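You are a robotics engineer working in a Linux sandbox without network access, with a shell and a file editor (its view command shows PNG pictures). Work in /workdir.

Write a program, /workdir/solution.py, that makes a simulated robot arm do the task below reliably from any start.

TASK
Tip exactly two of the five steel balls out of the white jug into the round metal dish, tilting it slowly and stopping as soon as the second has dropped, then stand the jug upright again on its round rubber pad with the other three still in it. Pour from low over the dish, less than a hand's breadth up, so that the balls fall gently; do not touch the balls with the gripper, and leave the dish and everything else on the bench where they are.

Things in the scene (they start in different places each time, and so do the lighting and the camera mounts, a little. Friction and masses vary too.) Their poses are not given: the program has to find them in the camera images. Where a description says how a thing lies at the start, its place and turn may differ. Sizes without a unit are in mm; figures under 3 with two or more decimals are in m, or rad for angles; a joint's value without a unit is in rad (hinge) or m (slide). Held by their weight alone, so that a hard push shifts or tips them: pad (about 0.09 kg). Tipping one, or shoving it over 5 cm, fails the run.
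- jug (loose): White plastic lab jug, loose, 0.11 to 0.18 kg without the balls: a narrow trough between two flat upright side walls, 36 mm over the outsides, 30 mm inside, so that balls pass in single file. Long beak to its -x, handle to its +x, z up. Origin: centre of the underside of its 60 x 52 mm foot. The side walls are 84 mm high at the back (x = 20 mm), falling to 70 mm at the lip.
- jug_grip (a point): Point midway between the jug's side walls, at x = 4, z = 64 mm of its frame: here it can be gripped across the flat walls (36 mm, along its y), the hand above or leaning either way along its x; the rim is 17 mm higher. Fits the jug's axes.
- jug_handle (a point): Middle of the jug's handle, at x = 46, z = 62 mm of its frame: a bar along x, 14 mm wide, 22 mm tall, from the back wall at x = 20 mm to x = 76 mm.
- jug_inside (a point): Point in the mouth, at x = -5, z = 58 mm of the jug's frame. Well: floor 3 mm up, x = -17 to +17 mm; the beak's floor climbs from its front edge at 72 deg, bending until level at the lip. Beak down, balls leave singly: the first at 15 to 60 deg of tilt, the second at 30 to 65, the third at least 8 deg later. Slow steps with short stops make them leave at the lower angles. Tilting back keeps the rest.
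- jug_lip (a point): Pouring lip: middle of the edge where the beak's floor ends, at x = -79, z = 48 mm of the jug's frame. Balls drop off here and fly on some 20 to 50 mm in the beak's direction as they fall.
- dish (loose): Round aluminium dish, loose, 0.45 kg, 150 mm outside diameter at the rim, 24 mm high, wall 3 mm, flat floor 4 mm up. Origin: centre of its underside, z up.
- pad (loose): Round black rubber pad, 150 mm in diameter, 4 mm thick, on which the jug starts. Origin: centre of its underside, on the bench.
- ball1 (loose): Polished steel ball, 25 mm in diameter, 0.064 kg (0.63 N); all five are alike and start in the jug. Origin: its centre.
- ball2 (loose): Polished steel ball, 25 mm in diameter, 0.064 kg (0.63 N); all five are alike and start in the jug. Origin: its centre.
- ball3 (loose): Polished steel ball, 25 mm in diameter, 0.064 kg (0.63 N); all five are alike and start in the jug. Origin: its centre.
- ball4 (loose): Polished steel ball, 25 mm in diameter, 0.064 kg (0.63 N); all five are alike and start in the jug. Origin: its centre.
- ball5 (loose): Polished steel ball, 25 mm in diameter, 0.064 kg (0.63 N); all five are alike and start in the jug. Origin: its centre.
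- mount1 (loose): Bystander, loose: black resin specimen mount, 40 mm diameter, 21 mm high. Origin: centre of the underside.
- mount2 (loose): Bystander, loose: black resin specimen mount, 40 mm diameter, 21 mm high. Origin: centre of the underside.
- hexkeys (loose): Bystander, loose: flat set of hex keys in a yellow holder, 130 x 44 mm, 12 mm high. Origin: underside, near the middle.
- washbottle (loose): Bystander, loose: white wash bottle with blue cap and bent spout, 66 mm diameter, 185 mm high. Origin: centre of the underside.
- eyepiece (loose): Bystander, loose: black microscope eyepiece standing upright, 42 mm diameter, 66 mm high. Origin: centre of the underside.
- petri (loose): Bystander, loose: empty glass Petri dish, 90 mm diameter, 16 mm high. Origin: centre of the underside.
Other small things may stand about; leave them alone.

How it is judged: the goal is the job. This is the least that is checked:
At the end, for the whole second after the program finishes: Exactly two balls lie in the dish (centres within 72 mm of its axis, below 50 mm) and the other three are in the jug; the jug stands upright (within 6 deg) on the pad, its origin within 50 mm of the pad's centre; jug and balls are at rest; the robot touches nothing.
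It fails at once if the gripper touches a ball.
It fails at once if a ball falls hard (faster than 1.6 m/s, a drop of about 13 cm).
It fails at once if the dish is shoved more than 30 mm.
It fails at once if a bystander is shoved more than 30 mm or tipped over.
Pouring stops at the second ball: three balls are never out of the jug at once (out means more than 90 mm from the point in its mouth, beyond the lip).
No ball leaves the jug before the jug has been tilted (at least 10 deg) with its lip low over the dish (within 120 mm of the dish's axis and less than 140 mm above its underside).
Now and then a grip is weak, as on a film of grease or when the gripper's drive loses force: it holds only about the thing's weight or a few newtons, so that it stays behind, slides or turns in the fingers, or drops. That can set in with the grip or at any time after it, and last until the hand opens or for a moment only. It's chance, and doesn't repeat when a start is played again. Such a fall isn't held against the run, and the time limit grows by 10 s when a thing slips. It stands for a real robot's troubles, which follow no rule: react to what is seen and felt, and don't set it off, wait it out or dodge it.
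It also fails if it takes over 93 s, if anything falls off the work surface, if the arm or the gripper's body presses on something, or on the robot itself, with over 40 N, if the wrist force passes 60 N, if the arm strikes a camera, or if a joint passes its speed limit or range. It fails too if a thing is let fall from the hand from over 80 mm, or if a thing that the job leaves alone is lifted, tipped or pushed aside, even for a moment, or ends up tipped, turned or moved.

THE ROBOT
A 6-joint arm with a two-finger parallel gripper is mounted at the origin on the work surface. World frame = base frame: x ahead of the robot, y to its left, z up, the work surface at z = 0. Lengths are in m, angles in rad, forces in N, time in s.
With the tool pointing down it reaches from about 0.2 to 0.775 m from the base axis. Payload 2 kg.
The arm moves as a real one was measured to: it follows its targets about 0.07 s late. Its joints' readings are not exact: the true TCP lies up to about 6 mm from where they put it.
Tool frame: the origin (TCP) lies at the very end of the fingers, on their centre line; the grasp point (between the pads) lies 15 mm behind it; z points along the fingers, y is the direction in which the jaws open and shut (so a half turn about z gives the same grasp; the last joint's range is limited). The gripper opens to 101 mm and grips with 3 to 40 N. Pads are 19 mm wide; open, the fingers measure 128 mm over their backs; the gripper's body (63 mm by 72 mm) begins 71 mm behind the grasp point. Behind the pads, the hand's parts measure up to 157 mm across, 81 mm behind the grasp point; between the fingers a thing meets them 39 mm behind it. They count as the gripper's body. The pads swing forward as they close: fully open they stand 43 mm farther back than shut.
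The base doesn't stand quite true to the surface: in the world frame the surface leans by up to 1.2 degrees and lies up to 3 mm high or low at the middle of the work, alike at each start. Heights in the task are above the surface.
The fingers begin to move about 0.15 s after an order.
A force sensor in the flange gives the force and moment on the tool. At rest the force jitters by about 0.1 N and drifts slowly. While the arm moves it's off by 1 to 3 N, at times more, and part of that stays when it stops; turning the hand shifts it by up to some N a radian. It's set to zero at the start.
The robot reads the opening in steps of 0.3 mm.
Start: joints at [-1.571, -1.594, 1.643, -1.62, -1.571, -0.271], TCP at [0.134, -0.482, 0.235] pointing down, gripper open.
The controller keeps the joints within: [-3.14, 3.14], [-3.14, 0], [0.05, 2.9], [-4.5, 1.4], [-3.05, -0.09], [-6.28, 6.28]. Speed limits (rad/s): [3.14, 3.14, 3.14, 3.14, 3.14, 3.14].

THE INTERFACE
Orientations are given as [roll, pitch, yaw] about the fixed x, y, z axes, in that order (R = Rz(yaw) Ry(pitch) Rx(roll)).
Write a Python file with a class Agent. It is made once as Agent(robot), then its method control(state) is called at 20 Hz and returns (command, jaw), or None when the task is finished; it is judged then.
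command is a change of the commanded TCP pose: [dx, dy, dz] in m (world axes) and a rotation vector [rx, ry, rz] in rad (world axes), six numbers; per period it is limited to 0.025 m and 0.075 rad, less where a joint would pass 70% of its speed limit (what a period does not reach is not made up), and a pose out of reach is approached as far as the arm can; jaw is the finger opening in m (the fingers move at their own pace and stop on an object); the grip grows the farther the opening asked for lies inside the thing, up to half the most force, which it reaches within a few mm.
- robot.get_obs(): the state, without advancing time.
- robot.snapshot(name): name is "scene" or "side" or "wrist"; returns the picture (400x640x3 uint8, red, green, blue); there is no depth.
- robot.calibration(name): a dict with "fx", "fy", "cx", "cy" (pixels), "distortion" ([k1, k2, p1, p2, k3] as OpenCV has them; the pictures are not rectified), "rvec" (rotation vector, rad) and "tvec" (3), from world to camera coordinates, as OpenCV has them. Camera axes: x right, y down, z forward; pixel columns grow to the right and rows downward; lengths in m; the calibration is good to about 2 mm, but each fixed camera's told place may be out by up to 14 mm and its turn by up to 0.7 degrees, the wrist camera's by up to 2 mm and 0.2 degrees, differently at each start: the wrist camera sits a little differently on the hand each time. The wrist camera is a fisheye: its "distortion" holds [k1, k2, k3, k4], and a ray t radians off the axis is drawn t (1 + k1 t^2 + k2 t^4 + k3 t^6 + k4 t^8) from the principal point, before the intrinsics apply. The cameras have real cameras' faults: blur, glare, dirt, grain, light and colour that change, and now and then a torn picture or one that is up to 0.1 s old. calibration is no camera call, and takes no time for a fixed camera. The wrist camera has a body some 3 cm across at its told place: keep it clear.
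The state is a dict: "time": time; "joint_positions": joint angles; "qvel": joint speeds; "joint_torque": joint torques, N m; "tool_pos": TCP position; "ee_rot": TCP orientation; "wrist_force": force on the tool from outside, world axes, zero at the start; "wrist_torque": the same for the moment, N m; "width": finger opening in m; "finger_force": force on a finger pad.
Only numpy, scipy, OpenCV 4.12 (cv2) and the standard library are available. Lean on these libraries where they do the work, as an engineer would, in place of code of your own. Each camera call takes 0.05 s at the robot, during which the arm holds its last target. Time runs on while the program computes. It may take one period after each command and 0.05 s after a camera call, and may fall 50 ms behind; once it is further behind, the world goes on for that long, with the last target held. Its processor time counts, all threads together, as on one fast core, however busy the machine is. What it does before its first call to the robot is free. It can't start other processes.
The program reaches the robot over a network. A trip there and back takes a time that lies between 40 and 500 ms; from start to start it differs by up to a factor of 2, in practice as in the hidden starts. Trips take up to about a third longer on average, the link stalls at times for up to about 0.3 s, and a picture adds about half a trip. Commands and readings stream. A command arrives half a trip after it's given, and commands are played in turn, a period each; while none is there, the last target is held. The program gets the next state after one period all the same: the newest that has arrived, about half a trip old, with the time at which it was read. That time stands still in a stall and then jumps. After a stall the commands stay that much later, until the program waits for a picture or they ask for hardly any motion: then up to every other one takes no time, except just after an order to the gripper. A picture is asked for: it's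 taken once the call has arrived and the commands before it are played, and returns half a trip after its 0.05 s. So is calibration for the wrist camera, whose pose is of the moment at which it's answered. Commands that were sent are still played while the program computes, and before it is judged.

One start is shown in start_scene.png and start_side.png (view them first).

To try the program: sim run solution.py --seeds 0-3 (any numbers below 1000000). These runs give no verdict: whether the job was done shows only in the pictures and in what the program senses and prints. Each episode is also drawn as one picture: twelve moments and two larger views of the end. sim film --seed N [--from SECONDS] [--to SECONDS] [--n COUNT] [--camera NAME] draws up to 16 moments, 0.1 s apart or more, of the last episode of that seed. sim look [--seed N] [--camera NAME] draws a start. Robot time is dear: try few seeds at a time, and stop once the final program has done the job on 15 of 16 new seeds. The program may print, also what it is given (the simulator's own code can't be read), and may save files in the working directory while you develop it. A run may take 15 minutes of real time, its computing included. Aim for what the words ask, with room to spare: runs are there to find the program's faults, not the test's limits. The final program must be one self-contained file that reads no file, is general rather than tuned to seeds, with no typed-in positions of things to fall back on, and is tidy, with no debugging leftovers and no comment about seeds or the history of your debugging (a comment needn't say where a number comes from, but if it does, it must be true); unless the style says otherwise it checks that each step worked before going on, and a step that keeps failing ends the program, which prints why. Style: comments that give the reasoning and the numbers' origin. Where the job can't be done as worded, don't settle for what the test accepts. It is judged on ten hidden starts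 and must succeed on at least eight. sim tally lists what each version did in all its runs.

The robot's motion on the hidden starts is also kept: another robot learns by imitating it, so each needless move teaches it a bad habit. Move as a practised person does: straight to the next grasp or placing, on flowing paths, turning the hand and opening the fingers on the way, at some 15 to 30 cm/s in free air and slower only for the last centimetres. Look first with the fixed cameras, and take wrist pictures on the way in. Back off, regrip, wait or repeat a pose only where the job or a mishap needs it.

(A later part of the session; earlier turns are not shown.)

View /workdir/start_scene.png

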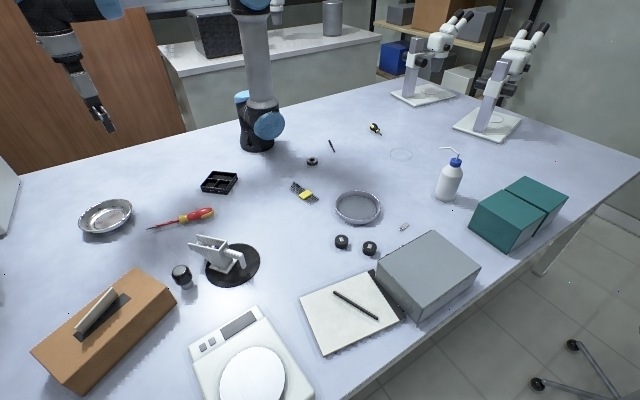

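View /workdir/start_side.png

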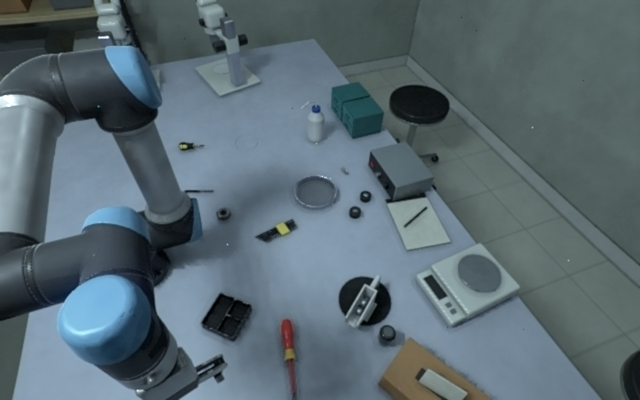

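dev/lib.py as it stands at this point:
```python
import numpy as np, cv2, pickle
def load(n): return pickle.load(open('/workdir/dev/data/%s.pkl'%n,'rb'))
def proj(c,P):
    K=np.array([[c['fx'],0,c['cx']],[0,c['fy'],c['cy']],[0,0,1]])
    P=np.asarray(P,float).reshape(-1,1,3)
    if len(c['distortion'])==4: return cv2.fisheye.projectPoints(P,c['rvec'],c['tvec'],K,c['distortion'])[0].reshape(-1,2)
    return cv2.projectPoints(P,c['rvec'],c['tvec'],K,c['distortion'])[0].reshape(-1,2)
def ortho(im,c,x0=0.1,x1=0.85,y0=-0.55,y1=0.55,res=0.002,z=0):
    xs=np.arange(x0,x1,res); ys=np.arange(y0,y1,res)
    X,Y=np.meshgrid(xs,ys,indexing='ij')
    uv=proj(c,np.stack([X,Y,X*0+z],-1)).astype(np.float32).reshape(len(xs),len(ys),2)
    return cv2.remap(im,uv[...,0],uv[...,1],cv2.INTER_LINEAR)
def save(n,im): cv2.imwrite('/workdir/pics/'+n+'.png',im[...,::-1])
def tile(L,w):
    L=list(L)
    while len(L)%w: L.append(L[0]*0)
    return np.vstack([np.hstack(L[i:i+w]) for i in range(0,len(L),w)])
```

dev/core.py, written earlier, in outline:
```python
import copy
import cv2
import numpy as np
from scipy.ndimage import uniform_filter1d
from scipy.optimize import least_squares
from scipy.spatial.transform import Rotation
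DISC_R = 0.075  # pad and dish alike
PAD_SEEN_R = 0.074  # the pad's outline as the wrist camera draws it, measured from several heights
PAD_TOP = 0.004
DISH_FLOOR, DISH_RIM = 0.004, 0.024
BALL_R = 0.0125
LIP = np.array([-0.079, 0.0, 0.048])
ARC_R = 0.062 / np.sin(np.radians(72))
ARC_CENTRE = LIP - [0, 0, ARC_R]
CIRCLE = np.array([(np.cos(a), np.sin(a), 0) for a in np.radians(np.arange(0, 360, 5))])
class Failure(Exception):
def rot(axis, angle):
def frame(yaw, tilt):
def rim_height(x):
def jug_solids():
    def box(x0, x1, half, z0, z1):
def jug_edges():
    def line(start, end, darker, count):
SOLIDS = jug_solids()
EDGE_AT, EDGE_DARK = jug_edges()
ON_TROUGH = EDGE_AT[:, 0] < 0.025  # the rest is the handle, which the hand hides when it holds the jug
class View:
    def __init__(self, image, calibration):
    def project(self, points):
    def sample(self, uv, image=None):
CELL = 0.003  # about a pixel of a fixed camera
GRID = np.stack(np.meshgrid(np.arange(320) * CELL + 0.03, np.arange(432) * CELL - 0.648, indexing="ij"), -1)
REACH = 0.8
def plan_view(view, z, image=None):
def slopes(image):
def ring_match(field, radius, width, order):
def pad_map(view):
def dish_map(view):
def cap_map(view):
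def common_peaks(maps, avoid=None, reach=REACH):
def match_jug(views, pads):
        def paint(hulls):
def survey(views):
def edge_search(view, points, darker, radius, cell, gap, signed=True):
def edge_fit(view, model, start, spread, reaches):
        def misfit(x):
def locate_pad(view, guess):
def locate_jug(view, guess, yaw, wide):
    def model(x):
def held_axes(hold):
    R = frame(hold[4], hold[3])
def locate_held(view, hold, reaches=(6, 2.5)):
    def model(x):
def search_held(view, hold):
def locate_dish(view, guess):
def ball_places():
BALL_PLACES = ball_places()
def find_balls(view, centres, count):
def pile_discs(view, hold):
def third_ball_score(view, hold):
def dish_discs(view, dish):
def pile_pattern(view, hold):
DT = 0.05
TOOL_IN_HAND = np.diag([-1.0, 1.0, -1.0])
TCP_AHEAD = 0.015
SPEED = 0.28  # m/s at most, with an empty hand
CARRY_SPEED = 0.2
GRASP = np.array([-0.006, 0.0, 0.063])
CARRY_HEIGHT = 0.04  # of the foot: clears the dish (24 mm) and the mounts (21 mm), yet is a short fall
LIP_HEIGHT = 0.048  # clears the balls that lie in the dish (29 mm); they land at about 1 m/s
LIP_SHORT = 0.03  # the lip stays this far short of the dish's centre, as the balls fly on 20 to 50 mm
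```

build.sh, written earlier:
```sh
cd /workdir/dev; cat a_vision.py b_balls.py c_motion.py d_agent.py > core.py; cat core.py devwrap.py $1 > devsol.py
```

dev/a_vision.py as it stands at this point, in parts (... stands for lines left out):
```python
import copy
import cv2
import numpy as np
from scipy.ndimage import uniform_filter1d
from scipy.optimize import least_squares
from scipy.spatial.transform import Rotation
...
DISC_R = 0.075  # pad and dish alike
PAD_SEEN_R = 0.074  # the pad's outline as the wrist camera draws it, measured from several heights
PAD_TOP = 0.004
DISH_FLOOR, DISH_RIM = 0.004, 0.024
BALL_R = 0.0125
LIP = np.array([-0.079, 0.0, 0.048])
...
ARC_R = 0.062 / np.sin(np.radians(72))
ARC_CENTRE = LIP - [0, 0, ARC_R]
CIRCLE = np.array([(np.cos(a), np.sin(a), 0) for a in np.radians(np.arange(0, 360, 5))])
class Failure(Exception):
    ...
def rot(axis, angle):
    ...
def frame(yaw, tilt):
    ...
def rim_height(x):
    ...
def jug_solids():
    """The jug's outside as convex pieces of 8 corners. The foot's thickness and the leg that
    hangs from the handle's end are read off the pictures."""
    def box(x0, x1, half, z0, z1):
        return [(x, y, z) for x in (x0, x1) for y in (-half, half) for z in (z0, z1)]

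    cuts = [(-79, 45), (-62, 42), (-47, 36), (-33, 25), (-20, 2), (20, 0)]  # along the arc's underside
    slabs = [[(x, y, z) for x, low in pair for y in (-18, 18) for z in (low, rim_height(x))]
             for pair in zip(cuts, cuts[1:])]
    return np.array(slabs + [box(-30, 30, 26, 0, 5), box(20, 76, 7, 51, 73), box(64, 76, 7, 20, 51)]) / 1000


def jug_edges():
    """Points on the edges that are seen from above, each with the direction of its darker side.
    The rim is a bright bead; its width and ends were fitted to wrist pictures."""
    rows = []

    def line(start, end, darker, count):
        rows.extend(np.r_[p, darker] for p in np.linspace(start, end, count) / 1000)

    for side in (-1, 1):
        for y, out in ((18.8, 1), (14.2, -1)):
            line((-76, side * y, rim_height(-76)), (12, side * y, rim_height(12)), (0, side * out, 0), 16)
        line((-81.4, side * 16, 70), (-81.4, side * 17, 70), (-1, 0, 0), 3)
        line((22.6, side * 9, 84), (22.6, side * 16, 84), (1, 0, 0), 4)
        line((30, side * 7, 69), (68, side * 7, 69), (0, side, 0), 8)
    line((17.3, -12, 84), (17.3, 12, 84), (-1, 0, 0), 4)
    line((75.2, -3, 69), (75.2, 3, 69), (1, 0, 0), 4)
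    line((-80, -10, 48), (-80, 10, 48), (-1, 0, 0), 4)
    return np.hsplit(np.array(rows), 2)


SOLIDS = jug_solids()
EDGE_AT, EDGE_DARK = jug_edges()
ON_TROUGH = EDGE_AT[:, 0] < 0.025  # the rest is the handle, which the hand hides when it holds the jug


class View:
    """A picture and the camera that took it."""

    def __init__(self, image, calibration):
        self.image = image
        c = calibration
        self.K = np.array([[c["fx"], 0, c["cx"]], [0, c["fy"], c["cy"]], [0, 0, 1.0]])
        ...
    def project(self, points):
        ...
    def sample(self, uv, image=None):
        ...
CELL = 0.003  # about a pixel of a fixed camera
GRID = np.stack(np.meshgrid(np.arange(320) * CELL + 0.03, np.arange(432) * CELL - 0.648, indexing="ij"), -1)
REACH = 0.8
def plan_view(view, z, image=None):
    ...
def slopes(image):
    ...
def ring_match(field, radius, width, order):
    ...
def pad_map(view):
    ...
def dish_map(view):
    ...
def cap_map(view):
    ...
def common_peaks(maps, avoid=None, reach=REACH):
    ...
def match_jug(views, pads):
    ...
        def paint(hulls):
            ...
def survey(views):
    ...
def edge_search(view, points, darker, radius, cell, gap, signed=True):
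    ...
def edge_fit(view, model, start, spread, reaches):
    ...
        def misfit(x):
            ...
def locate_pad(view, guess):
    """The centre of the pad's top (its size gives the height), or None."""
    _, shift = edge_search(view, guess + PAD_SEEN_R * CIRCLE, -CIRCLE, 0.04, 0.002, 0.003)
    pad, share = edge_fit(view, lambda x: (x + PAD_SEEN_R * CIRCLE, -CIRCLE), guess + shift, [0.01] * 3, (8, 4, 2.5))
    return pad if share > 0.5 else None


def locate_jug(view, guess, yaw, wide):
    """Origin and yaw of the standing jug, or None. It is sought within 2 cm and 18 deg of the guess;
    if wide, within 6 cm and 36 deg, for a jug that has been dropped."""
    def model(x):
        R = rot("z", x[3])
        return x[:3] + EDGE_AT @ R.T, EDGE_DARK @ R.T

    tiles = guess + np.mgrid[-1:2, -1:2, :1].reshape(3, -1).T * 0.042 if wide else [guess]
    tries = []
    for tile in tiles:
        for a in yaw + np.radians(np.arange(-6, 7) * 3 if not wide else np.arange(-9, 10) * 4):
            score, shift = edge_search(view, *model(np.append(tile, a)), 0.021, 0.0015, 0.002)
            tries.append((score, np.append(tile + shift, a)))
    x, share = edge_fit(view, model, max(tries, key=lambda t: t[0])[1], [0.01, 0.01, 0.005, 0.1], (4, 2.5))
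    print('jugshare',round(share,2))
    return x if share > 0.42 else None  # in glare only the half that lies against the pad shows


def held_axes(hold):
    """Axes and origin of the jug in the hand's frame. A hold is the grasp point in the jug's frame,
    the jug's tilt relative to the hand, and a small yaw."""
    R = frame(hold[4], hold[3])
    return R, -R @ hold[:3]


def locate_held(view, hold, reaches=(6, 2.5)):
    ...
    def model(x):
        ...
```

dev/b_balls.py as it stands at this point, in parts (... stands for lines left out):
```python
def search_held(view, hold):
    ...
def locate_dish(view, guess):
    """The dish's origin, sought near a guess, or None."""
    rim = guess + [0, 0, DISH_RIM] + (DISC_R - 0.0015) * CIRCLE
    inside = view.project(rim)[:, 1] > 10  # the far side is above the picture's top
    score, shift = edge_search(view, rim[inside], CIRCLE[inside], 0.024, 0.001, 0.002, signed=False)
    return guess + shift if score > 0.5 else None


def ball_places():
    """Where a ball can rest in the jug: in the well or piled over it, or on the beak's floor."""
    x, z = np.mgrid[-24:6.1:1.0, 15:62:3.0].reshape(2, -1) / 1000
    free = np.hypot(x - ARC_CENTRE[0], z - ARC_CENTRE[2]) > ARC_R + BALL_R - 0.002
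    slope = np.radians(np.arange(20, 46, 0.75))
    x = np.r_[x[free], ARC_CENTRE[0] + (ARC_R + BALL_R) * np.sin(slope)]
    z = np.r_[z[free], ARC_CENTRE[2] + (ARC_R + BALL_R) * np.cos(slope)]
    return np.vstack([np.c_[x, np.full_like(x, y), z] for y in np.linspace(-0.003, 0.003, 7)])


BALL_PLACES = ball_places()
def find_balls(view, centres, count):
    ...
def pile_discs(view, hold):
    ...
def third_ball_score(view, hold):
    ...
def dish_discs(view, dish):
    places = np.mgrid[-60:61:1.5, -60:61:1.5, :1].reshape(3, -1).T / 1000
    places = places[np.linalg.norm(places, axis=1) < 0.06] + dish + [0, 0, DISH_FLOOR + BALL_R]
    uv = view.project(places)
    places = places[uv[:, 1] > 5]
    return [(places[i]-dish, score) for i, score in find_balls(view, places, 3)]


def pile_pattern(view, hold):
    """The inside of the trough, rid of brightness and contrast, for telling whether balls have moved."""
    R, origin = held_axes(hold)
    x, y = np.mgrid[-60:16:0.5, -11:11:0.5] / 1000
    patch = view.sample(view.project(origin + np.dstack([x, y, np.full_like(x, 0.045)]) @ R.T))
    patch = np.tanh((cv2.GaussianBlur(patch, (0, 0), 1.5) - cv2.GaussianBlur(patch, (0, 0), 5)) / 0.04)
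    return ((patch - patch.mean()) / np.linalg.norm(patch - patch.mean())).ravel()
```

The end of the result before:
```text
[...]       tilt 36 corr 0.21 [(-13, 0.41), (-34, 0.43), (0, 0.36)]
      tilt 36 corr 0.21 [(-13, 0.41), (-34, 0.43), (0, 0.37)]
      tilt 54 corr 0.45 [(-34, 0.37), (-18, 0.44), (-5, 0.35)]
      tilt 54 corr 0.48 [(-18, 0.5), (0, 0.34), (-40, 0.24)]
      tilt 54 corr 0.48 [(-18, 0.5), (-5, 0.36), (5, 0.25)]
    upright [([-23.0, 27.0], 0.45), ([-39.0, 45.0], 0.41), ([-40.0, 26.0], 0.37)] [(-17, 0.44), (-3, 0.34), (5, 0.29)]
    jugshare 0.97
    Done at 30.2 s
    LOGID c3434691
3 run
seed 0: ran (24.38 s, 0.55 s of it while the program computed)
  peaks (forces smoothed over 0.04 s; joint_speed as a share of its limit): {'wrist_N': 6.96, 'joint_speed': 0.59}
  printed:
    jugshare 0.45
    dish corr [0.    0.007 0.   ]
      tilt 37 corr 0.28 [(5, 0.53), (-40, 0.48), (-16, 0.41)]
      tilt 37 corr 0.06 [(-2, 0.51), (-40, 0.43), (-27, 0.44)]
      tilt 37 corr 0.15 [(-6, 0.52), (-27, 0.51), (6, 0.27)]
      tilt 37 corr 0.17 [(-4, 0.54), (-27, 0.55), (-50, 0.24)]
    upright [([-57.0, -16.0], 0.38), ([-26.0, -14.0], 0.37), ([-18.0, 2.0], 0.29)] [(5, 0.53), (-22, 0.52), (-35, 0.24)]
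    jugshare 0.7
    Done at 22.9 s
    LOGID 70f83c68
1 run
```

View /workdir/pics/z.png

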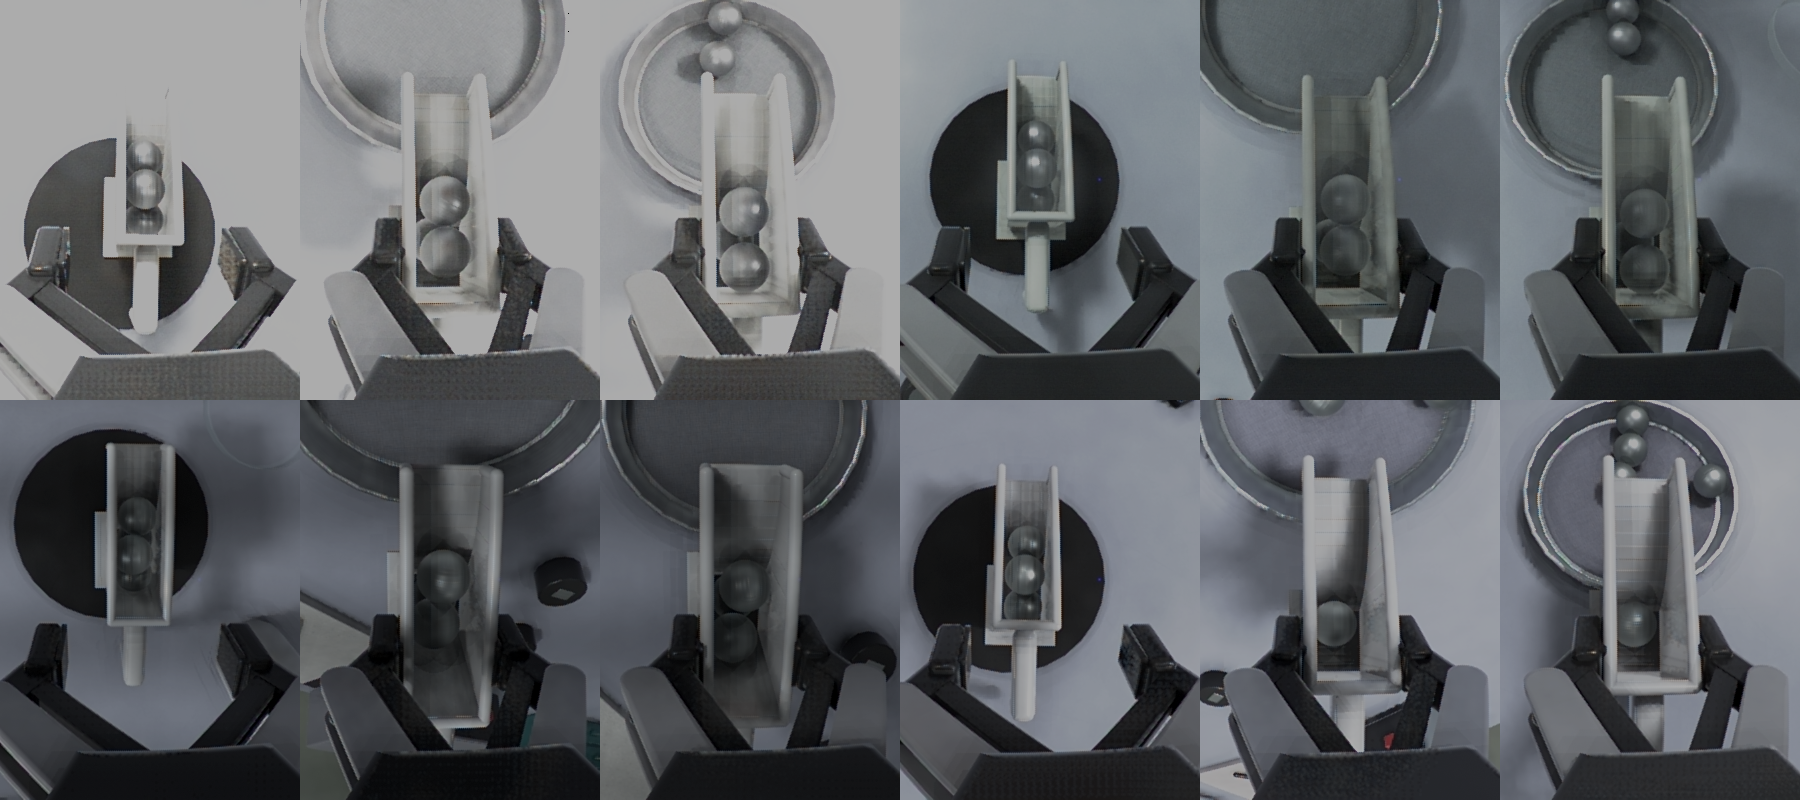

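```bash
cd /workdir/dev; cat > t12.py <<'E'
from lib import *
from core import *
import sys
np.set_printoptions(precision=4,suppress=True,linewidth=220)
cal=load('handcal')
d=load(sys.argv[1]);L=[]
P=[p for p in d['pics'] if p[0]=='wrist' and p[6]['hold'] is not None]
for k in map(int,sys.argv[2:]):
    p=P[k];v=View(p[2],cal);h0=p[6]['hold'];h,sh=locate_held(v,h0);print(k,p[1],h,sh,locate_held(v,h0,(2.5,)),locate_held(v,h))
    a=v.image[50:330,300:430].astype(float);a=(a/np.percentile(a,99)*240).clip(0,255).astype(np.uint8);a=cv2.resize(a,None,fx=2.4,fy=2.4,interpolation=cv2.INTER_CUBIC)
    R,o=held_axes(h);f=lambda uv:tuple(((uv-[300,50]+.5)*2.4).astype(int))
    for uv in v.project(o+EDGE_AT[ON_TROUGH]@R.T): cv2.circle(a,f(uv),1,(0,200,0),-1)
    for b,sc in pile_discs(v,h):
        c=o+R@b;cv2.circle(a,f(v.project(c)),int(2.4*419*BALL_R/np.linalg.norm(c-v.eye)),(255,0,0),1);cv2.putText(a,'%d %d %.2f'%(b[0]*1e3,b[2]*1e3,sc),f(v.project(c)-[20,0]),0,.5,(255,255,0))
    L.append(a)
save('z',tile(L,6))
E
python3 t12.py f2_13 0 1 10 20 22 -1
```

View /workdir/pics/z.png

```text
0 0 [-0.0059 -0.0023  0.0615  0.5216  0.0062] 0.7558139534883721 (array([-0.0055, -0.0006,  0.0638,  0.5189, -0.0077]), np.float64(0.3023255813953488)) (array([-0.0058, -0.0022,  0.0611,  0.5269,  0.0039]), np.float64(0.7325581395348837))
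1 0 [-0.0062 -0.0019  0.0624  0.5227  0.0013] 0.7209302325581395 (array([-0.006 , -0.0005,  0.064 ,  0.5136, -0.0113]), np.float64(0.4883720930232558)) (array([-0.0059, -0.0022,  0.0616,  0.5161,  0.0086]), np.float64(0.7441860465116279))
10 29 [-0.0059 -0.002   0.0624  0.5205  0.0008] 0.7093023255813954 (array([-0.0057, -0.0002,  0.0649,  0.4872, -0.0147]), np.float64(0.4418604651162791)) (array([-0.006 , -0.0023,  0.0619,  0.5076,  0.0123]), np.float64(0.8023255813953488))
20 36 [-0.0059 -0.002   0.062   0.5193  0.001 ] 0.7790697674418605 (array([-0.0062, -0.0008,  0.0656,  0.4757,  0.0031]), np.float64(0.3372093023255814)) (array([-0.006 , -0.0022,  0.0615,  0.5111,  0.0103]), np.float64(0.813953488372093))
22 38 [-0.0059 -0.0022  0.0621  0.5193 -0.001 ] 0.6046511627906976 (array([-0.0062, -0.0008,  0.0639,  0.5064, -0.0028]), np.float64(0.37209302325581395)) (array([-0.006 , -0.0022,  0.0614,  0.5112,  0.0096]), np.float64(0.8255813953488372))
-1 0 [-0.0061 -0.002   0.0628  0.523  -0.002 ] 0.6976744186046512 (array([-0.0061, -0.0008,  0.0635,  0.5244, -0.0074]), np.float64(0.47674418604651164)) (array([-0.0056, -0.0021,  0.0616,  0.5016,  0.0067]), np.float64(0.7441860465116279))
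```

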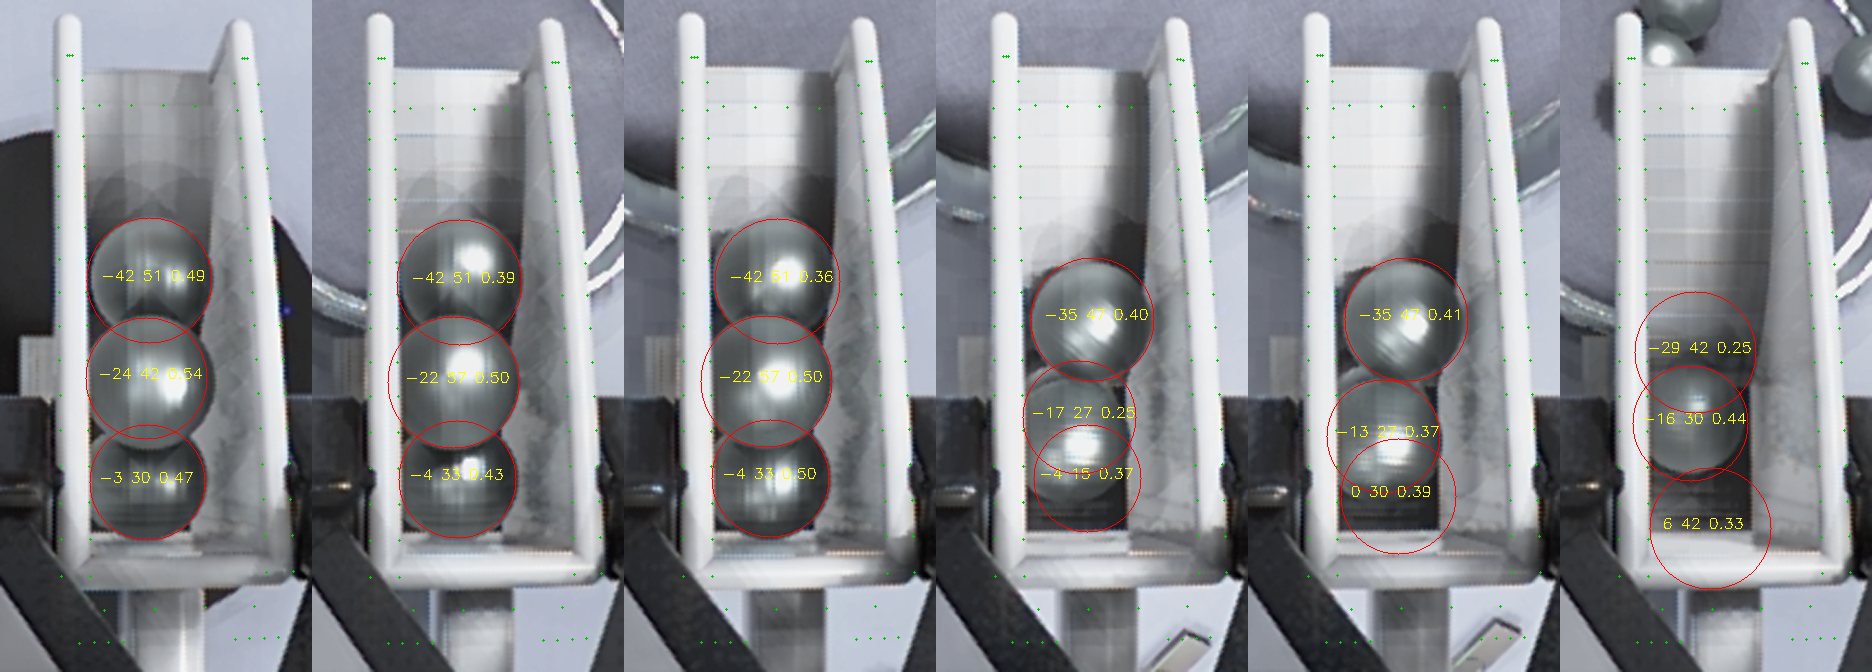

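```bash
cd /workdir/dev; cat > t13.py <<'E'
from lib import *
from core import *
import sys,glob,os,copy
np.set_printoptions(precision=4,suppress=True,linewidth=220)
cal=load('handcal');L=[]
def world(v,pose):
    v=copy.copy(v);H=frame(*pose[3:]);v.R,v.eye=v.R@H.T,pose[:3]+H@v.eye;return v
for n in sys.argv[1:]:
  d=load(n);P=[p for p in d['pics'] if p[0]=='wrist']
  for p in (P[0],P[-1]):
    I=p[6];v=world(View(p[2],cal),I['pose']);pad=locate_pad(v,I['pad']);g=I['jug']+(pad-I['pad'] if p is P[0] else 0)
    x=locate_jug(v,g,float(I['jug_yaw']),False);print(n,rot('z',-x[3])@(x[:3]-g))
    a=v.image[30:360,270:430].astype(float);a=(a/np.percentile(a,99)*240).clip(0,255).astype(np.uint8);a=cv2.resize(a,None,fx=1.5,fy=1.5,interpolation=cv2.INTER_CUBIC)
    f=lambda uv:tuple(((uv-[270,30]+.5)*1.5).astype(int))
    for uv in v.project(x[:3]+EDGE_AT@rot('z',x[3]).T): cv2.circle(a,f(uv),1,(255,0,0),-1)
    L.append(a)
save('z',tile(L,8))
E
python3 t13.py f2_{0,11,12,13} f1_{7,8,9,10}
```

View /workdir/pics/z.png

```text
jugshare 0.45
f2_0 [0.0018 0.0024 0.003 ]
jugshare 0.7
f2_0 [0.0099 0.001  0.0055]
jugshare 0.97
f2_11 [-0.0014 -0.0004 -0.0003]
jugshare 0.96
f2_11 [-0.0004  0.0007 -0.0006]
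jugshare 0.92
f2_12 [-0.0037 -0.0034  0.0023]
jugshare 0.91
f2_12 [-0.0005  0.0007  0.0021]
jugshare 0.79
f2_13 [ 0.0084 -0.0034  0.0026]
jugshare 0.97
f2_13 [-0.0091  0.0005  0.0017]
jugshare 0.92
f1_7 [-0.0037 -0.0073  0.0009]
jugshare 0.95
f1_7 [-0.0003  0.      0.0017]
jugshare 0.9
f1_8 [-0.0002  0.0003 -0.0005]
jugshare 0.99
f1_8 [0.0003 0.0006 0.0021]
jugshare 0.96
f1_9 [-0.0016 -0.001   0.001 ]
jugshare 0.94
f1_9 [0.0008 0.0012 0.0013]
jugshare 0.97
f1_10 [-0.002  -0.0003  0.002 ]
jugshare 0.95
f1_10 [-0.0009 -0.001   0.0019]
```

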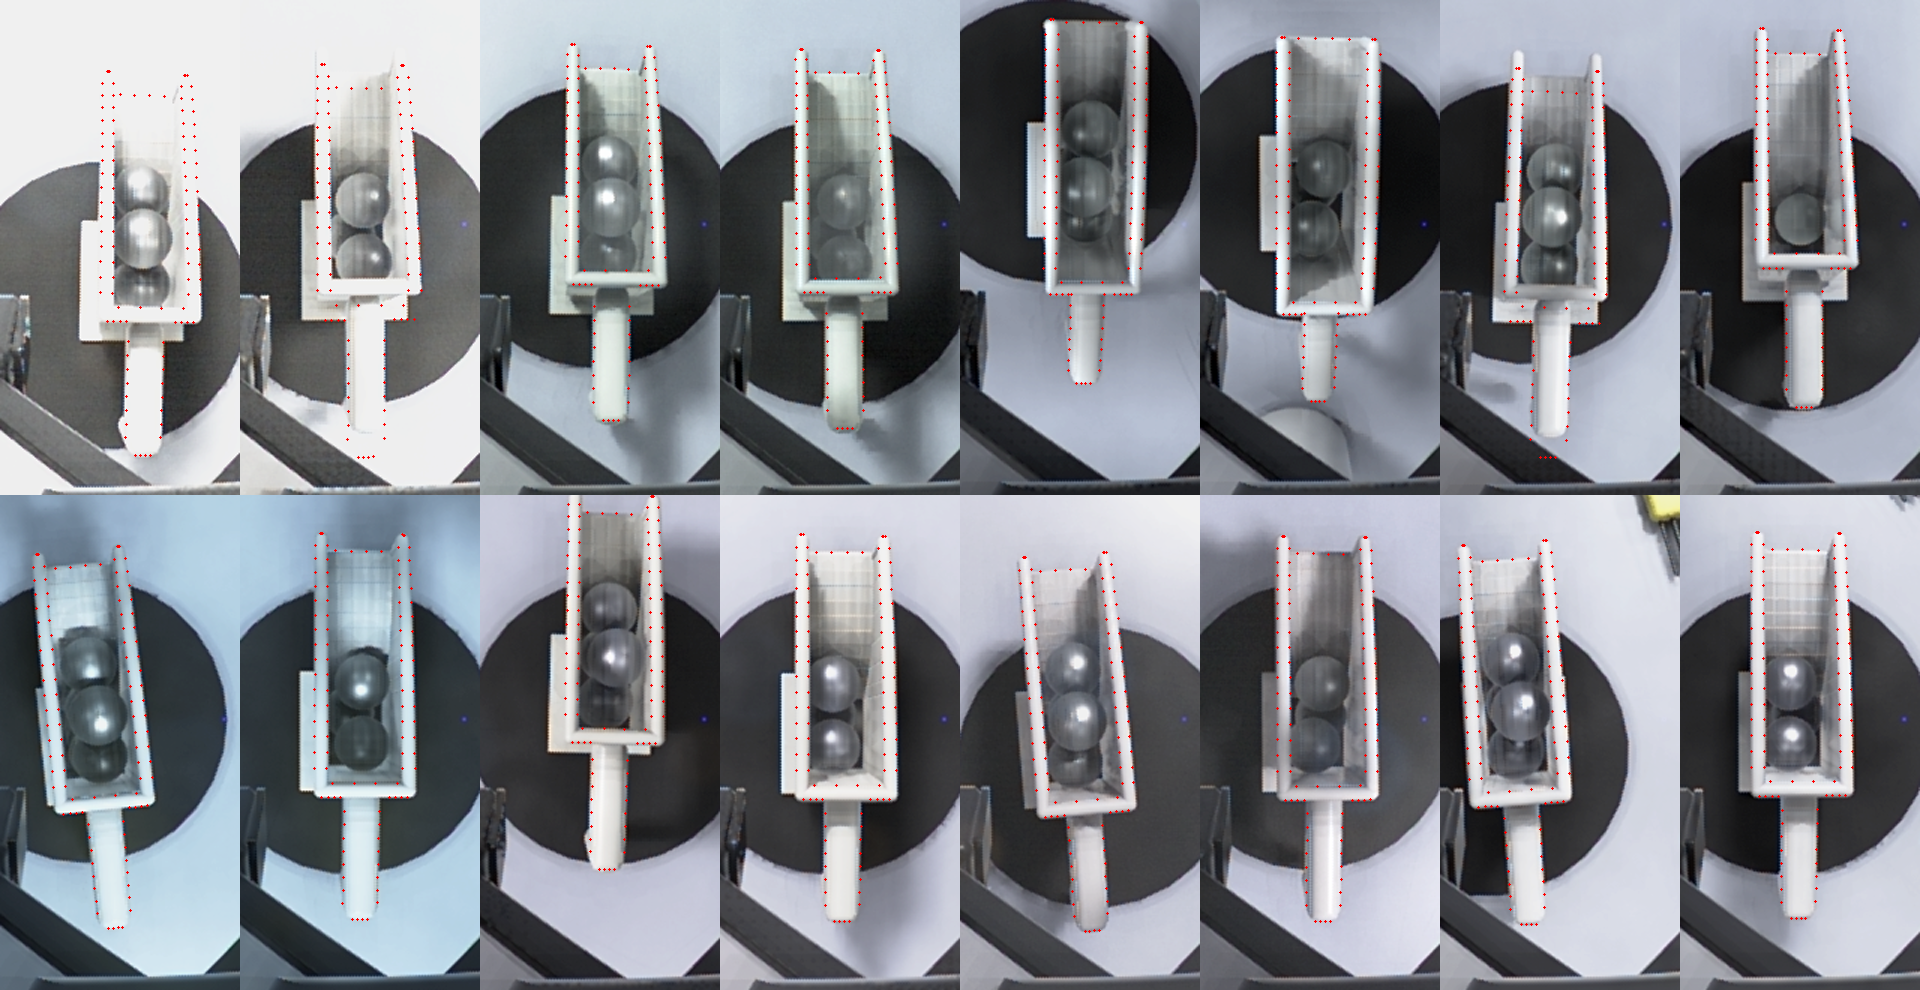

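```bash
cd /workdir/dev; python3 - <<'E'
s=open('a_vision.py').read()
a=s.index('    for side in (-1, 1):\n        for y, out');b=s.index('class View')
s=s[:a]+'''    # The short cross edges alone fix the jug along its length, so they are sampled densely.
    for side in (-1, 1):
        for y, out in ((18.8, 1), (14.2, -1)):
            line((-76, side * y, rim_height(-76)), (12, side * y, rim_height(12)), (0, side * out, 0), 14)
        line((-81.4, side * 16, 70), (-81.4, side * 17, 70), (-1, 0, 0), 5)
        line((22.6, side * 9, 84), (22.6, side * 16, 84), (1, 0, 0), 5)
        line((30, side * 7, 69), (68, side * 7, 69), (0, side, 0), 8)
        line((-27, side * 26, 3), (27, side * 26, 3), (0, side, 0), 6)
        for end in (-1, 1):
            line((end * 30, side * 10, 3), (end * 30, side * 24, 3), (end, 0, 0), 8)
    line((17.3, -12, 84), (17.3, 12, 84), (-1, 0, 0), 8)
    line((75.2, -3, 69), (75.2, 3, 69), (1, 0, 0), 6)
    line((-80, -10, 48), (-80, 10, 48), (-1, 0, 0), 6)
    return np.hsplit(np.array(rows), 2)


SOLIDS = jug_solids()
EDGE_AT, EDGE_DARK = jug_edges()
ON_FOOT = EDGE_AT[:, 2] < 0.01
ON_TROUGH = (EDGE_AT[:, 0] < 0.025) & ~ON_FOOT  # all that the hand leaves in sight when it holds the jug


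'''+s[b:]
s=s.replace("return np.array(slabs + [box(-30, 30, 26, 0, 5), box(20, 76, 7, 51, 73), box(64, 76, 7, 20, 51)]) / 1000","return np.array(slabs + [box(20, 76, 7, 51, 73), box(64, 76, 7, 20, 51), box(-30, 30, 26, 0, 5)]) / 1000")
s=s.replace("convex pieces of 8 corners.","convex pieces of 8 corners, the foot last.").replace('''The foot's thickness and the leg that
    hangs from''','''The foot's thickness and
    the leg that hangs from''')
a=s.index('def locate_jug');b=s.index('def held_axes')
s=s[:a]+'''def jug_model(view, near):
    """The edge model of a standing jug (x, y, z, yaw), without the bits of the foot that the
    rest hides from this view when it stands near the given pose."""
    R = rot("z", near[3])
    hulls = [cv2.convexHull(uv.astype(np.float32)) for uv in view.project(near[:3] + SOLIDS[:-1] @ R.T)]
    shown = ~ON_FOOT
    shown[ON_FOOT] = [all(cv2.pointPolygonTest(hull, tuple(uv), True) < -3 for hull in hulls)
                      for uv in view.project(near[:3] + EDGE_AT[ON_FOOT] @ R.T)]

    def model(x):
        R = rot("z", x[3])
        return x[:3] + EDGE_AT[shown] @ R.T, EDGE_DARK[shown] @ R.T

    return model


def locate_jug(view, guess, yaw, wide):
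    """Origin and yaw of the standing jug, or None. It is sought within 2 cm and 18 deg of the guess;
    if wide, within 6 cm and 36 deg, for a jug that has been dropped."""
    tiles = guess + np.mgrid[-1:2, -1:2, :1].reshape(3, -1).T * 0.042 if wide else [guess]
    tries = []
    for tile in tiles:
        model = jug_model(view, np.append(tile, yaw))
        for a in yaw + np.radians(np.arange(-36, 37, 4) if wide else np.arange(-18, 19, 3)):
            score, shift = edge_search(view, *model(np.append(tile, a)), 0.021, 0.0015, 0.0015)
            tries.append((score, np.append(tile + shift, a)))
    best = max(tries, key=lambda t: t[0])[1]
    x, share = edge_fit(view, jug_model(view, best), best, [0.01, 0.01, 0.005, 0.1], (4, 2.5))
    print('jugshare',round(share,2))
    return x if share > 0.42 else None  # in glare only the half that lies against the pad shows


'''+s[b:]
open('a_vision.py','w').write(s)

s=open('b_balls.py').read()
a=s.index('def ball_places');b=s.index('def pile_pattern')
s=s[:a]+'''AROUND = CIRCLE[::2, :2]  # directions in the picture; the jug's beak is at -y and its back at +y


def outline_support(view, centres):
    """Balls at the given centres: their pixel centres and radii, and the evidence (0 to 1) at each
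    point of their outlines. Polished steel mirrors anything, so either side may be the brighter;
    what tells is a sharp edge that follows the circle for 50 deg. Slow shading is filtered out."""
    uv = view.project(centres)
    radius = view.K[0, 0] * BALL_R / np.linalg.norm(centres - view.eye, axis=1)
    slope = slopes(view.log)
    slope = np.dstack([slope.imag, slope.real]).astype(np.float32)
    slope = view.sample(uv[:, None] + radius[:, None, None] * AROUND, slope - cv2.GaussianBlur(slope, (0, 0), 2.5))
    radial = abs(uniform_filter1d((slope * AROUND).sum(2), 5, mode="wrap"))
    sideways = uniform_filter1d(abs(slope[..., 0] * AROUND[:, 1] - slope[..., 1] * AROUND[:, 0]), 5, mode="wrap")
    return uv, radius, radial / (radial + 2 * sideways + 0.004)


def ball_places():
    """(x, z) where a ball can rest in the jug: on the beak's floor, or in or over the well."""
    slope = np.radians(np.arange(20, 66, 1.0))
    floor = ARC_CENTRE[::2] + (ARC_R + BALL_R) * np.c_[np.sin(slope), np.cos(slope)]
    pile = np.mgrid[-21:7.1:1.0, 15:62:4.0].reshape(2, -1).T / 1000
    return np.vstack([floor, pile[np.linalg.norm(pile - ARC_CENTRE[::2], axis=1) > ARC_R + BALL_R + 0.002]])


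BALL_PLACES = ball_places()


def pile_evidence(view, hold):
    """How much better the picture is explained by more than three balls than by three.

    From above, three balls show as two, with the third hidden beneath them in the well. Four or
    five show as a row of three that either spans the well and the foot of the beak or has its
    middle ball riding on top. So the best such row of three is compared with the best pair."""
    R, origin = held_axes(hold)
    x, z = BALL_PLACES.T
    across = np.linspace(-0.003, 0.003, 7)  # the trough is 5 mm wider than a ball
    centres = np.stack(np.broadcast_arrays(x[:, None], across, z[:, None]), -1).reshape(-1, 3)
    uv, radius, support = outline_support(view, origin + centres @ R.T)
    # Empty places reach a support of up to 0.3; left and right, the walls mimic an outline.
    weight = 0.3 + abs(AROUND[:, 1])
    gain = ((support - TAU) * weight / weight.sum()).reshape(len(x), len(across), -1)
    gain = gain[np.arange(len(x)), gain.sum(2).argmax(1)]
    row, radius = uv[3::7, 1], radius[3::7]

    # For neighbours i (in front) and j: what the lower one loses where the upper one covers it.
    apart = np.maximum(row[None] - row[:, None], 1)
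    cover = (apart ** 2 + radius[:, None] ** 2 - (radius[None] + 1) ** 2) / (2 * apart * radius[:, None])
    front_loss = (gain[:, None] * (AROUND[:, 1] > cover[..., None])).sum(2)
    cover = (apart ** 2 + radius[None] ** 2 - (radius[:, None] + 1) ** 2) / (2 * apart * radius[None])
    rear_loss = (gain[None] * (-AROUND[:, 1] > cover[..., None])).sum(2)
    distance = np.hypot(x[None] - x[:, None], z[None] - z[:, None])
    possible = (x[None] - x[:, None] > 0.008) & (distance > 0.0225) & (distance < 0.032)
    link = np.where(possible, -np.where(z[:, None] < z[None], front_loss, rear_loss), -np.inf)

    own = gain.sum(1)
    with_front, with_rear = own[:, None] + link, link + own[None]
    pair = (with_front + own[None]).max()
    spanning = with_front[x < -0.0325].max(0) + own + with_rear[:, x > 0].max(1)
    riding = with_front[x < -0.02].max(0) + own + with_rear.max(1)
    m=np.where(z > 0.024,spanning,-9).argmax()
    global DBG
    i,j=np.unravel_index((with_front + own[None]).argmax(),link.shape)
    DBG=(round(pair,2),np.round(BALL_PLACES[[i,j]].ravel()*1000).astype(int).tolist(),round(spanning[m]-pair,2),np.round(BALL_PLACES[m]*1000).astype(int).tolist(),round(riding[z > 0.05].max()-pair,2))
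    return max(spanning[z > 0.024].max(), riding[z > 0.05].max()) - pair
TAU=.3

def balls_in_dish(view, dish):
    """Scores of the two most ball-like places in what the view shows of the dish's floor."""
    places = np.mgrid[-60:61:1.2, -60:61:1.2, :1].reshape(3, -1).T / 1000
    places = places[np.linalg.norm(places, axis=1) < 0.058] + dish + [0, 0, DISH_FLOOR + BALL_R]
    uv, radius, support = outline_support(view, places)
    shown = uv[:, None, 1] + radius[:, None] * AROUND[:, 1] > 2
    score = (support * shown).sum(1) / np.maximum(shown.sum(1), 0.75 * len(AROUND))
    first = score.argmax()
    return score[first], score[np.linalg.norm(places - places[first], axis=1) > 1.7 * BALL_R].max()


'''+s[b:]
open('b_balls.py','w').write(s)
E
bash build.sh; python3 t13.py f2_{0,11,12,13} f1_{7,8,9,10}
cat > t14.py <<'E'
from lib import *
import core
from core import *
import sys,time
np.set_printoptions(precision=2,suppress=True,linewidth=250)
cal=load('handcal')
def world(v,pose):
    v=copy.copy(v);H=frame(*pose[3:]);v.R,v.eye=v.R@H.T,pose[:3]+H@v.eye;return v
for n in sys.argv[1:]:
  d=load(n);P=[p for p in d['pics'] if p[0]=='wrist' and p[1]!='hover']
  hs=[search_held(View(p[2],cal),np.array([0,0,0,0,0.]))[0] for p in P[1:8:2]];h=np.median(hs,0);print(n,h*[1e3,1e3,1e3,57,57],np.ptp(hs,axis=0)*[1e3,1e3,1e3,57,57])
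  out=[];last=None
  for p in P:
    v=View(p[2],cal);t=time.process_time();e=pile_evidence(v,h);t=time.process_time()-t
    out.append('%s:%.2f'%(p[1],e))
    if p is P[-1] or p is P[-2] or p is P[4]: print('    ',p[1],core.DBG)
  print('  ',*out)
  if len(P[0])>6: print('   dish',np.array([balls_in_dish(world(View(p[2],cal),p[6]['pose']),P[-1][6]['dish']) for p in (P[1],P[-1])]).ravel(),'F',np.array([p[4]['wrist_force'][2] for p in P[-9:-1]]))
print(t)
E
python3 t14.py f2_{0,11,12,13} f1_{7,8,9,10} pourB_{5,6} stepA_{1,2}
```

```text
jugshare 0.53
f2_0 [0.0019 0.0023 0.0036]
jugshare 0.73
f2_0 [0.0004 0.001  0.0035]
jugshare 0.93
f2_11 [-0.0008 -0.0005  0.0006]
jugshare 0.92
f2_11 [0.0003 0.0006 0.0002]
jugshare 0.94
f2_12 [-0.0036 -0.0035  0.0023]
jugshare 0.92
f2_12 [-0.0006  0.0005  0.0022]
jugshare 0.87
f2_13 [-0.0002 -0.0034  0.0011]
jugshare 0.93
f2_13 [-0.009   0.0006  0.0018]
jugshare 0.95
f1_7 [-0.0036 -0.0074  0.0011]
jugshare 0.96
f1_7 [-0.0004 -0.      0.002 ]
jugshare 0.93
f1_8 [-0.0001  0.0003 -0.0001]
jugshare 0.98
f1_8 [0.0004 0.0005 0.0023]
jugshare 0.95
f1_9 [-0.0016 -0.001   0.001 ]
jugshare 0.94
f1_9 [0.0008 0.0012 0.0015]
jugshare 0.96
f1_10 [-0.002  -0.0003  0.0018]
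jugshare 0.96
f1_10 [-0.001  -0.0009  0.0016]
f2_0 [-7.71 -1.79 59.54 27.5   1.06] [ 5.85  0.59 11.29 47.1   0.66]
     18 (np.float64(0.53), [-14, 55, 5, 31], np.float64(0.2), [-14, 55], np.float64(0.2))
     37 (np.float64(0.57), [-29, 42, -4, 39], np.float64(-0.29), [-4, 39], np.float64(-0.01))
     0 (np.float64(0.64), [-23, 37, 5, 23], np.float64(-0.06), [-23, 37], np.float64(-0.26))
   0:0.04 0:0.13 14:0.17 16:0.18 18:0.20 20:0.18 22:0.16 24:0.17 26:0.19 28:0.18 29:0.14 30:0.17 31:0.19 32:0.16 33:0.14 34:0.14 35:0.20 36:0.16 37:0.21 37:-0.02 37:-0.05 37:-0.01 0:-0.06
   dish [0.44 0.34 0.47 0.35] F [-4.75 -4.   -4.01 -3.76 -3.52 -2.74 -2.23 -2.17]
f2_11 [-3.83 -1.37 63.61 33.45  0.06] [2.87 0.36 1.76 5.41 0.75]
     18 (np.float64(0.54), [-11, 55, 6, 35], np.float64(0.23), [-11, 55], np.float64(0.23))
     35 (np.float64(0.63), [-28, 41, -4, 31], np.float64(-0.22), [-28, 41], np.float64(-0.12))
     0 (np.float64(0.61), [-21, 39, 6, 35], np.float64(-0.02), [-21, 39], np.float64(-0.21))
   0:0.15 0:0.15 14:0.22 16:0.22 18:0.23 20:0.24 22:0.24 24:0.21 26:0.22 28:0.21 29:0.22 30:0.22 31:0.23 32:0.22 33:0.23 34:0.21 35:0.23 35:0.14 35:0.05 35:-0.12 0:-0.02
   dish [0.45 0.37 0.64 0.35] F [-5.04 -4.39 -4.48 -3.57 -4.12 -4.29 -2.72 -2.9 ]
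f2_12 [-5.86 -0.55 63.52 -1.    0.4 ] [1.29 0.7  5.65 4.71 0.52]
     18 (np.float64(0.51), [-34, 46, -13, 59], np.float64(0.17), [-10, 51], np.float64(0.17))
     36 (np.float64(0.43), [-29, 42, -1, 35], np.float64(-0.2), [-8, 43], np.float64(-0.17))
     0 (np.float64(0.54), [-22, 36, 4, 39], np.float64(-0.18), [-22, 36], np.float64(-0.18))
   0:0.11 0:0.16 14:0.17 16:0.17 18:0.17 20:0.16 22:0.15 24:0.13 26:0.14 28:0.15 29:0.14 30:0.13 31:0.14 32:0.14 33:0.14 34:0.14 35:0.15 36:0.14 36:-0.06 36:-0.16 36:-0.17 0:-0.18
   dish [0.32 0.32 0.36 0.34] F [-4.71 -4.35 -4.43 -3.79 -3.79 -2.46 -2.62 -2.41]
f2_13 [ 3.66 -1.56 59.78 32.39 -0.11] [0.24 0.21 1.01 0.85 0.18]
     18 (np.float64(0.48), [-13, 51, 5, 27], np.float64(0.07), [-13, 51], np.float64(0.07))
     54 (np.float64(0.32), [-9, 35, 3, 15], np.float64(-0.06), [-9, 35], np.float64(-0.2))
     0 (np.float64(0.26), [-21, 39, -10, 18], np.float64(-0.11), [-21, 39], np.float64(-0.1))
   0:0.18 0:0.11 14:0.08 16:0.07 18:0.07 20:0.08 22:0.08 24:0.08 26:0.09 28:0.10 29:0.08 30:0.10 31:0.11 32:0.11 33:0.09 34:0.08 35:0.10 36:0.17 36:0.12 36:-0.17 36:-0.18 37:-0.16 38:-0.13 39:-0.13 40:-0.13 41:-0.12 42:-0.11 43:-0.12 44:-0.12 45:-0.11 46:-0.13 47:-0.11 48:-0.11 49:-0.09 50:-0.05 51:-0.03 52:-0.08 53:-0.10 54:-0.02 54:-0.06 54:-0.06 0:-0.10
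   dish [0.47 0.36 0.57 0.38] F [-3.45 -3.51 -3.31 -3.4  -3.37 -2.33 -1.54 -1.66]
f1_7 [-1.39 -0.6  66.24 23.79  0.12] [4.33 0.76 7.07 7.45 0.68]
     18 (np.float64(0.63), [-33, 46, -10, 51], np.float64(0.25), [-10, 59], np.float64(0.25))
     36 (np.float64(0.72), [-28, 41, -3, 39], np.float64(-0.35), [-3, 39], np.float64(-0.09))
     0 (np.float64(0.79), [-21, 39, 7, 35], np.float64(-0.03), [-21, 39], np.float64(-0.22))
   0:0.25 0:0.24 14:0.23 16:0.24 18:0.25 20:0.26 22:0.27 24:0.27 26:0.26 28:0.26 29:0.26 30:0.26 31:0.24 32:0.23 33:0.24 34:0.23 35:0.24 36:-0.04 36:-0.08 36:-0.09 0:-0.03
   dish [0.33 0.33 0.72 0.36] F [-4.88 -4.82 -4.47 -4.51 -4.58 -3.24 -3.26 -3.26]
f1_8 [-6.04 -0.11 65.91 19.23  0.03] [0.08 0.07 0.2  0.28 0.13]
     18 (np.float64(0.54), [-13, 59, 7, 35], np.float64(0.18), [-12, 51], np.float64(0.18))
     38 (np.float64(0.39), [-28, 41, -1, 27], np.float64(-0.07), [-29, 42], np.float64(-0.04))
     0 (np.float64(0.42), [-22, 36, 7, 27], np.float64(0.01), [-22, 36], np.float64(-0.19))
   0:0.27 0:0.13 14:0.18 16:0.19 18:0.18 20:0.19 22:0.19 24:0.21 26:0.21 28:0.22 29:0.22 30:0.21 31:0.22 32:0.24 33:0.22 34:0.24 35:0.23 36:0.20 37:0.20 38:-0.06 38:-0.05 38:-0.04 0:0.01
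   dish [0.36 0.36 0.65 0.38] F [-5.9  -6.44 -6.09 -7.09 -5.14 -4.91 -4.93 -5.4 ]
f1_9 [-6.94 -1.9  64.52 12.89  0.57] [10.11  0.77  7.33 10.65  0.95]
     18 (np.float64(0.51), [-34, 46, -12, 51], np.float64(0.15), [-13, 55], np.float64(0.15))
     38 (np.float64(0.48), [-29, 42, 0, 31], np.float64(-0.14), [-3, 39], np.float64(-0.06))
     0 (np.float64(0.58), [-19, 33, 7, 39], np.float64(-0.14), [-19, 33], np.float64(-0.26))
   0:0.10 0:0.18 14:0.14 16:0.17 18:0.15 20:0.16 22:0.16 22:0.17 24:0.18 26:0.17 28:0.18 29:0.16 30:0.17 30:0.17 31:0.20 32:0.16 33:0.16 33:0.17 34:0.15 35:0.17 36:0.19 37:0.17 38:-0.08 38:-0.02 38:-0.04 38:-0.04 38:-0.04 38:-0.06 0:-0.14
   dish [0.37 0.35 0.57 0.33] F [-5.52 -5.24 -5.15 -4.62 -4.61 -4.5  -4.6  -4.66]
f1_10 [-5.26  0.56 62.98 19.04  0.28] [0.21 0.04 0.58 0.76 0.06]
     18 (np.float64(0.57), [-12, 55, 7, 35], np.float64(0.25), [-12, 55], np.float64(0.25))
     39 (np.float64(0.56), [-27, 41, 1, 31], np.float64(-0.07), [-27, 41], np.float64(-0.03))
     0 (np.float64(0.52), [-22, 36, 6, 31], np.float64(-0.07), [-21, 35], np.float64(-0.23))
   0:0.19 0:0.15 14:0.25 16:0.25 18:0.25 20:0.25 22:0.25 24:0.27 26:0.27 28:0.28 29:0.28 30:0.29 31:0.30 32:0.29 33:0.29 34:0.30 35:0.28 36:0.25 37:0.25 38:0.29 39:-0.05 39:-0.07 39:-0.03 0:-0.07
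   dish [0.37 0.36 0.66 0.37] F [-4.61 -4.6  -4.97 -4.49 -4.38 -2.93 -3.08 -3.02]
pourB_5 [ 4.06 -1.39 63.45 20.33  0.23] [0.2  0.14 0.32 0.46 0.22]
     13 (np.float64(0.5), [-13, 59, 6, 35], np.float64(0.18), [-13, 59], np.float64(0.18))
     end (np.float64(0.2), [-32, 45, -6, 59], np.float64(0.01), [-5, 51], np.float64(0.03))
     back (np.float64(0.19), [-6, 59, 7, 35], np.float64(-0.01), [-6, 59], np.float64(0.04))
   grip:0.17 lift:0.18 t0:0.17 11:0.17 13:0.18 15:0.19 17:0.20 18:0.18 20:0.19 22:0.16 24:0.16 25:0.18 27:0.18 29:0.16 31:0.14 32:0.15 34:0.16 36:0.12 38:0.05 39:-0.04 41:-0.01 43:-0.01 45:0.05 46:-0.01 48:-0.00 50:-0.03 52:-0.02 53:-0.02 55:-0.03 57:-0.02 59:-0.02 60:-0.03 62:-0.04 64:0.00 66:-0.02 67:0.04 69:0.03 71:0.04 end:0.03 back:0.04
pourB_6 [ 2.71 -1.47 62.61 17.52  0.55] [0.7  0.11 1.27 0.9  0.24]
     13 (np.float64(0.52), [-13, 55, 5, 35], np.float64(0.11), [-13, 55], np.float64(0.11))
     end (np.float64(0.13), [-7, 55, 4, 31], np.float64(-0.03), [-14, 35], np.float64(-0.01))
     back (np.float64(0.12), [-5, 43, 4, 15], np.float64(0.02), [-5, 43], np.float64(0.05))
   grip:0.06 lift:0.14 t0:0.14 11:0.12 13:0.11 15:0.10 17:0.11 18:0.11 20:0.12 22:0.13 24:0.13 25:0.14 27:0.13 29:0.16 31:0.19 32:0.18 34:0.18 36:0.20 38:0.08 39:-0.04 41:0.01 43:-0.04 45:0.01 46:-0.05 48:-0.08 50:-0.06 52:-0.04 53:-0.06 55:-0.03 57:-0.03 59:-0.04 60:-0.05 62:-0.00 64:-0.01 66:0.00 67:-0.04 69:0.01 71:0.01 end:-0.01 back:0.05
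stepA_1 [-6.79  0.55 86.6  17.09  0.45] [0.21 0.04 0.32 1.32 0.05]
     18 (np.float64(0.51), [-13, 59, 5, 43], np.float64(0.14), [-13, 59], np.float64(0.14))
     56 (np.float64(0.31), [-14, 35, 1, 15], np.float64(-0.08), [-12, 35], np.float64(-0.07))
     back (np.float64(0.27), [-7, 39, 5, 19], np.float64(-0.04), [-7, 39], np.float64(-0.05))
   lift:0.18 0:0.10 14:0.14 16:0.15 18:0.14 20:0.15 22:0.15 24:0.17 26:0.18 28:0.15 30:0.18 32:0.22 34:0.18 36:0.19 38:0.23 40:0.02 42:-0.06 44:0.01 46:0.08 48:-0.05 50:-0.04 52:0.00 54:-0.06 56:-0.07 back:-0.04
stepA_2 [-6.06 -1.3  60.75 18.56  0.17] [0.97 0.44 3.72 0.81 0.6 ]
     18 (np.float64(0.52), [-13, 51, 6, 35], np.float64(0.2), [-13, 51], np.float64(0.2))
     56 (np.float64(0.69), [-27, 41, -3, 43], np.float64(-0.02), [-27, 41], np.float64(-0.07))
     back (np.float64(0.71), [-22, 36, 6, 31], np.float64(-0.11), [-22, 36], np.float64(-0.21))
   lift:0.17 0:0.17 14:0.20 16:0.19 18:0.20 20:0.20 22:0.23 24:0.25 26:0.27 28:0.27 30:0.26 32:0.26 34:0.27 36:0.18 38:-0.04 40:-0.07 42:-0.07 44:-0.07 46:-0.06 48:-0.04 50:-0.02 52:-0.02 54:0.02 56:-0.02 back:-0.11
0.035401868000001
```

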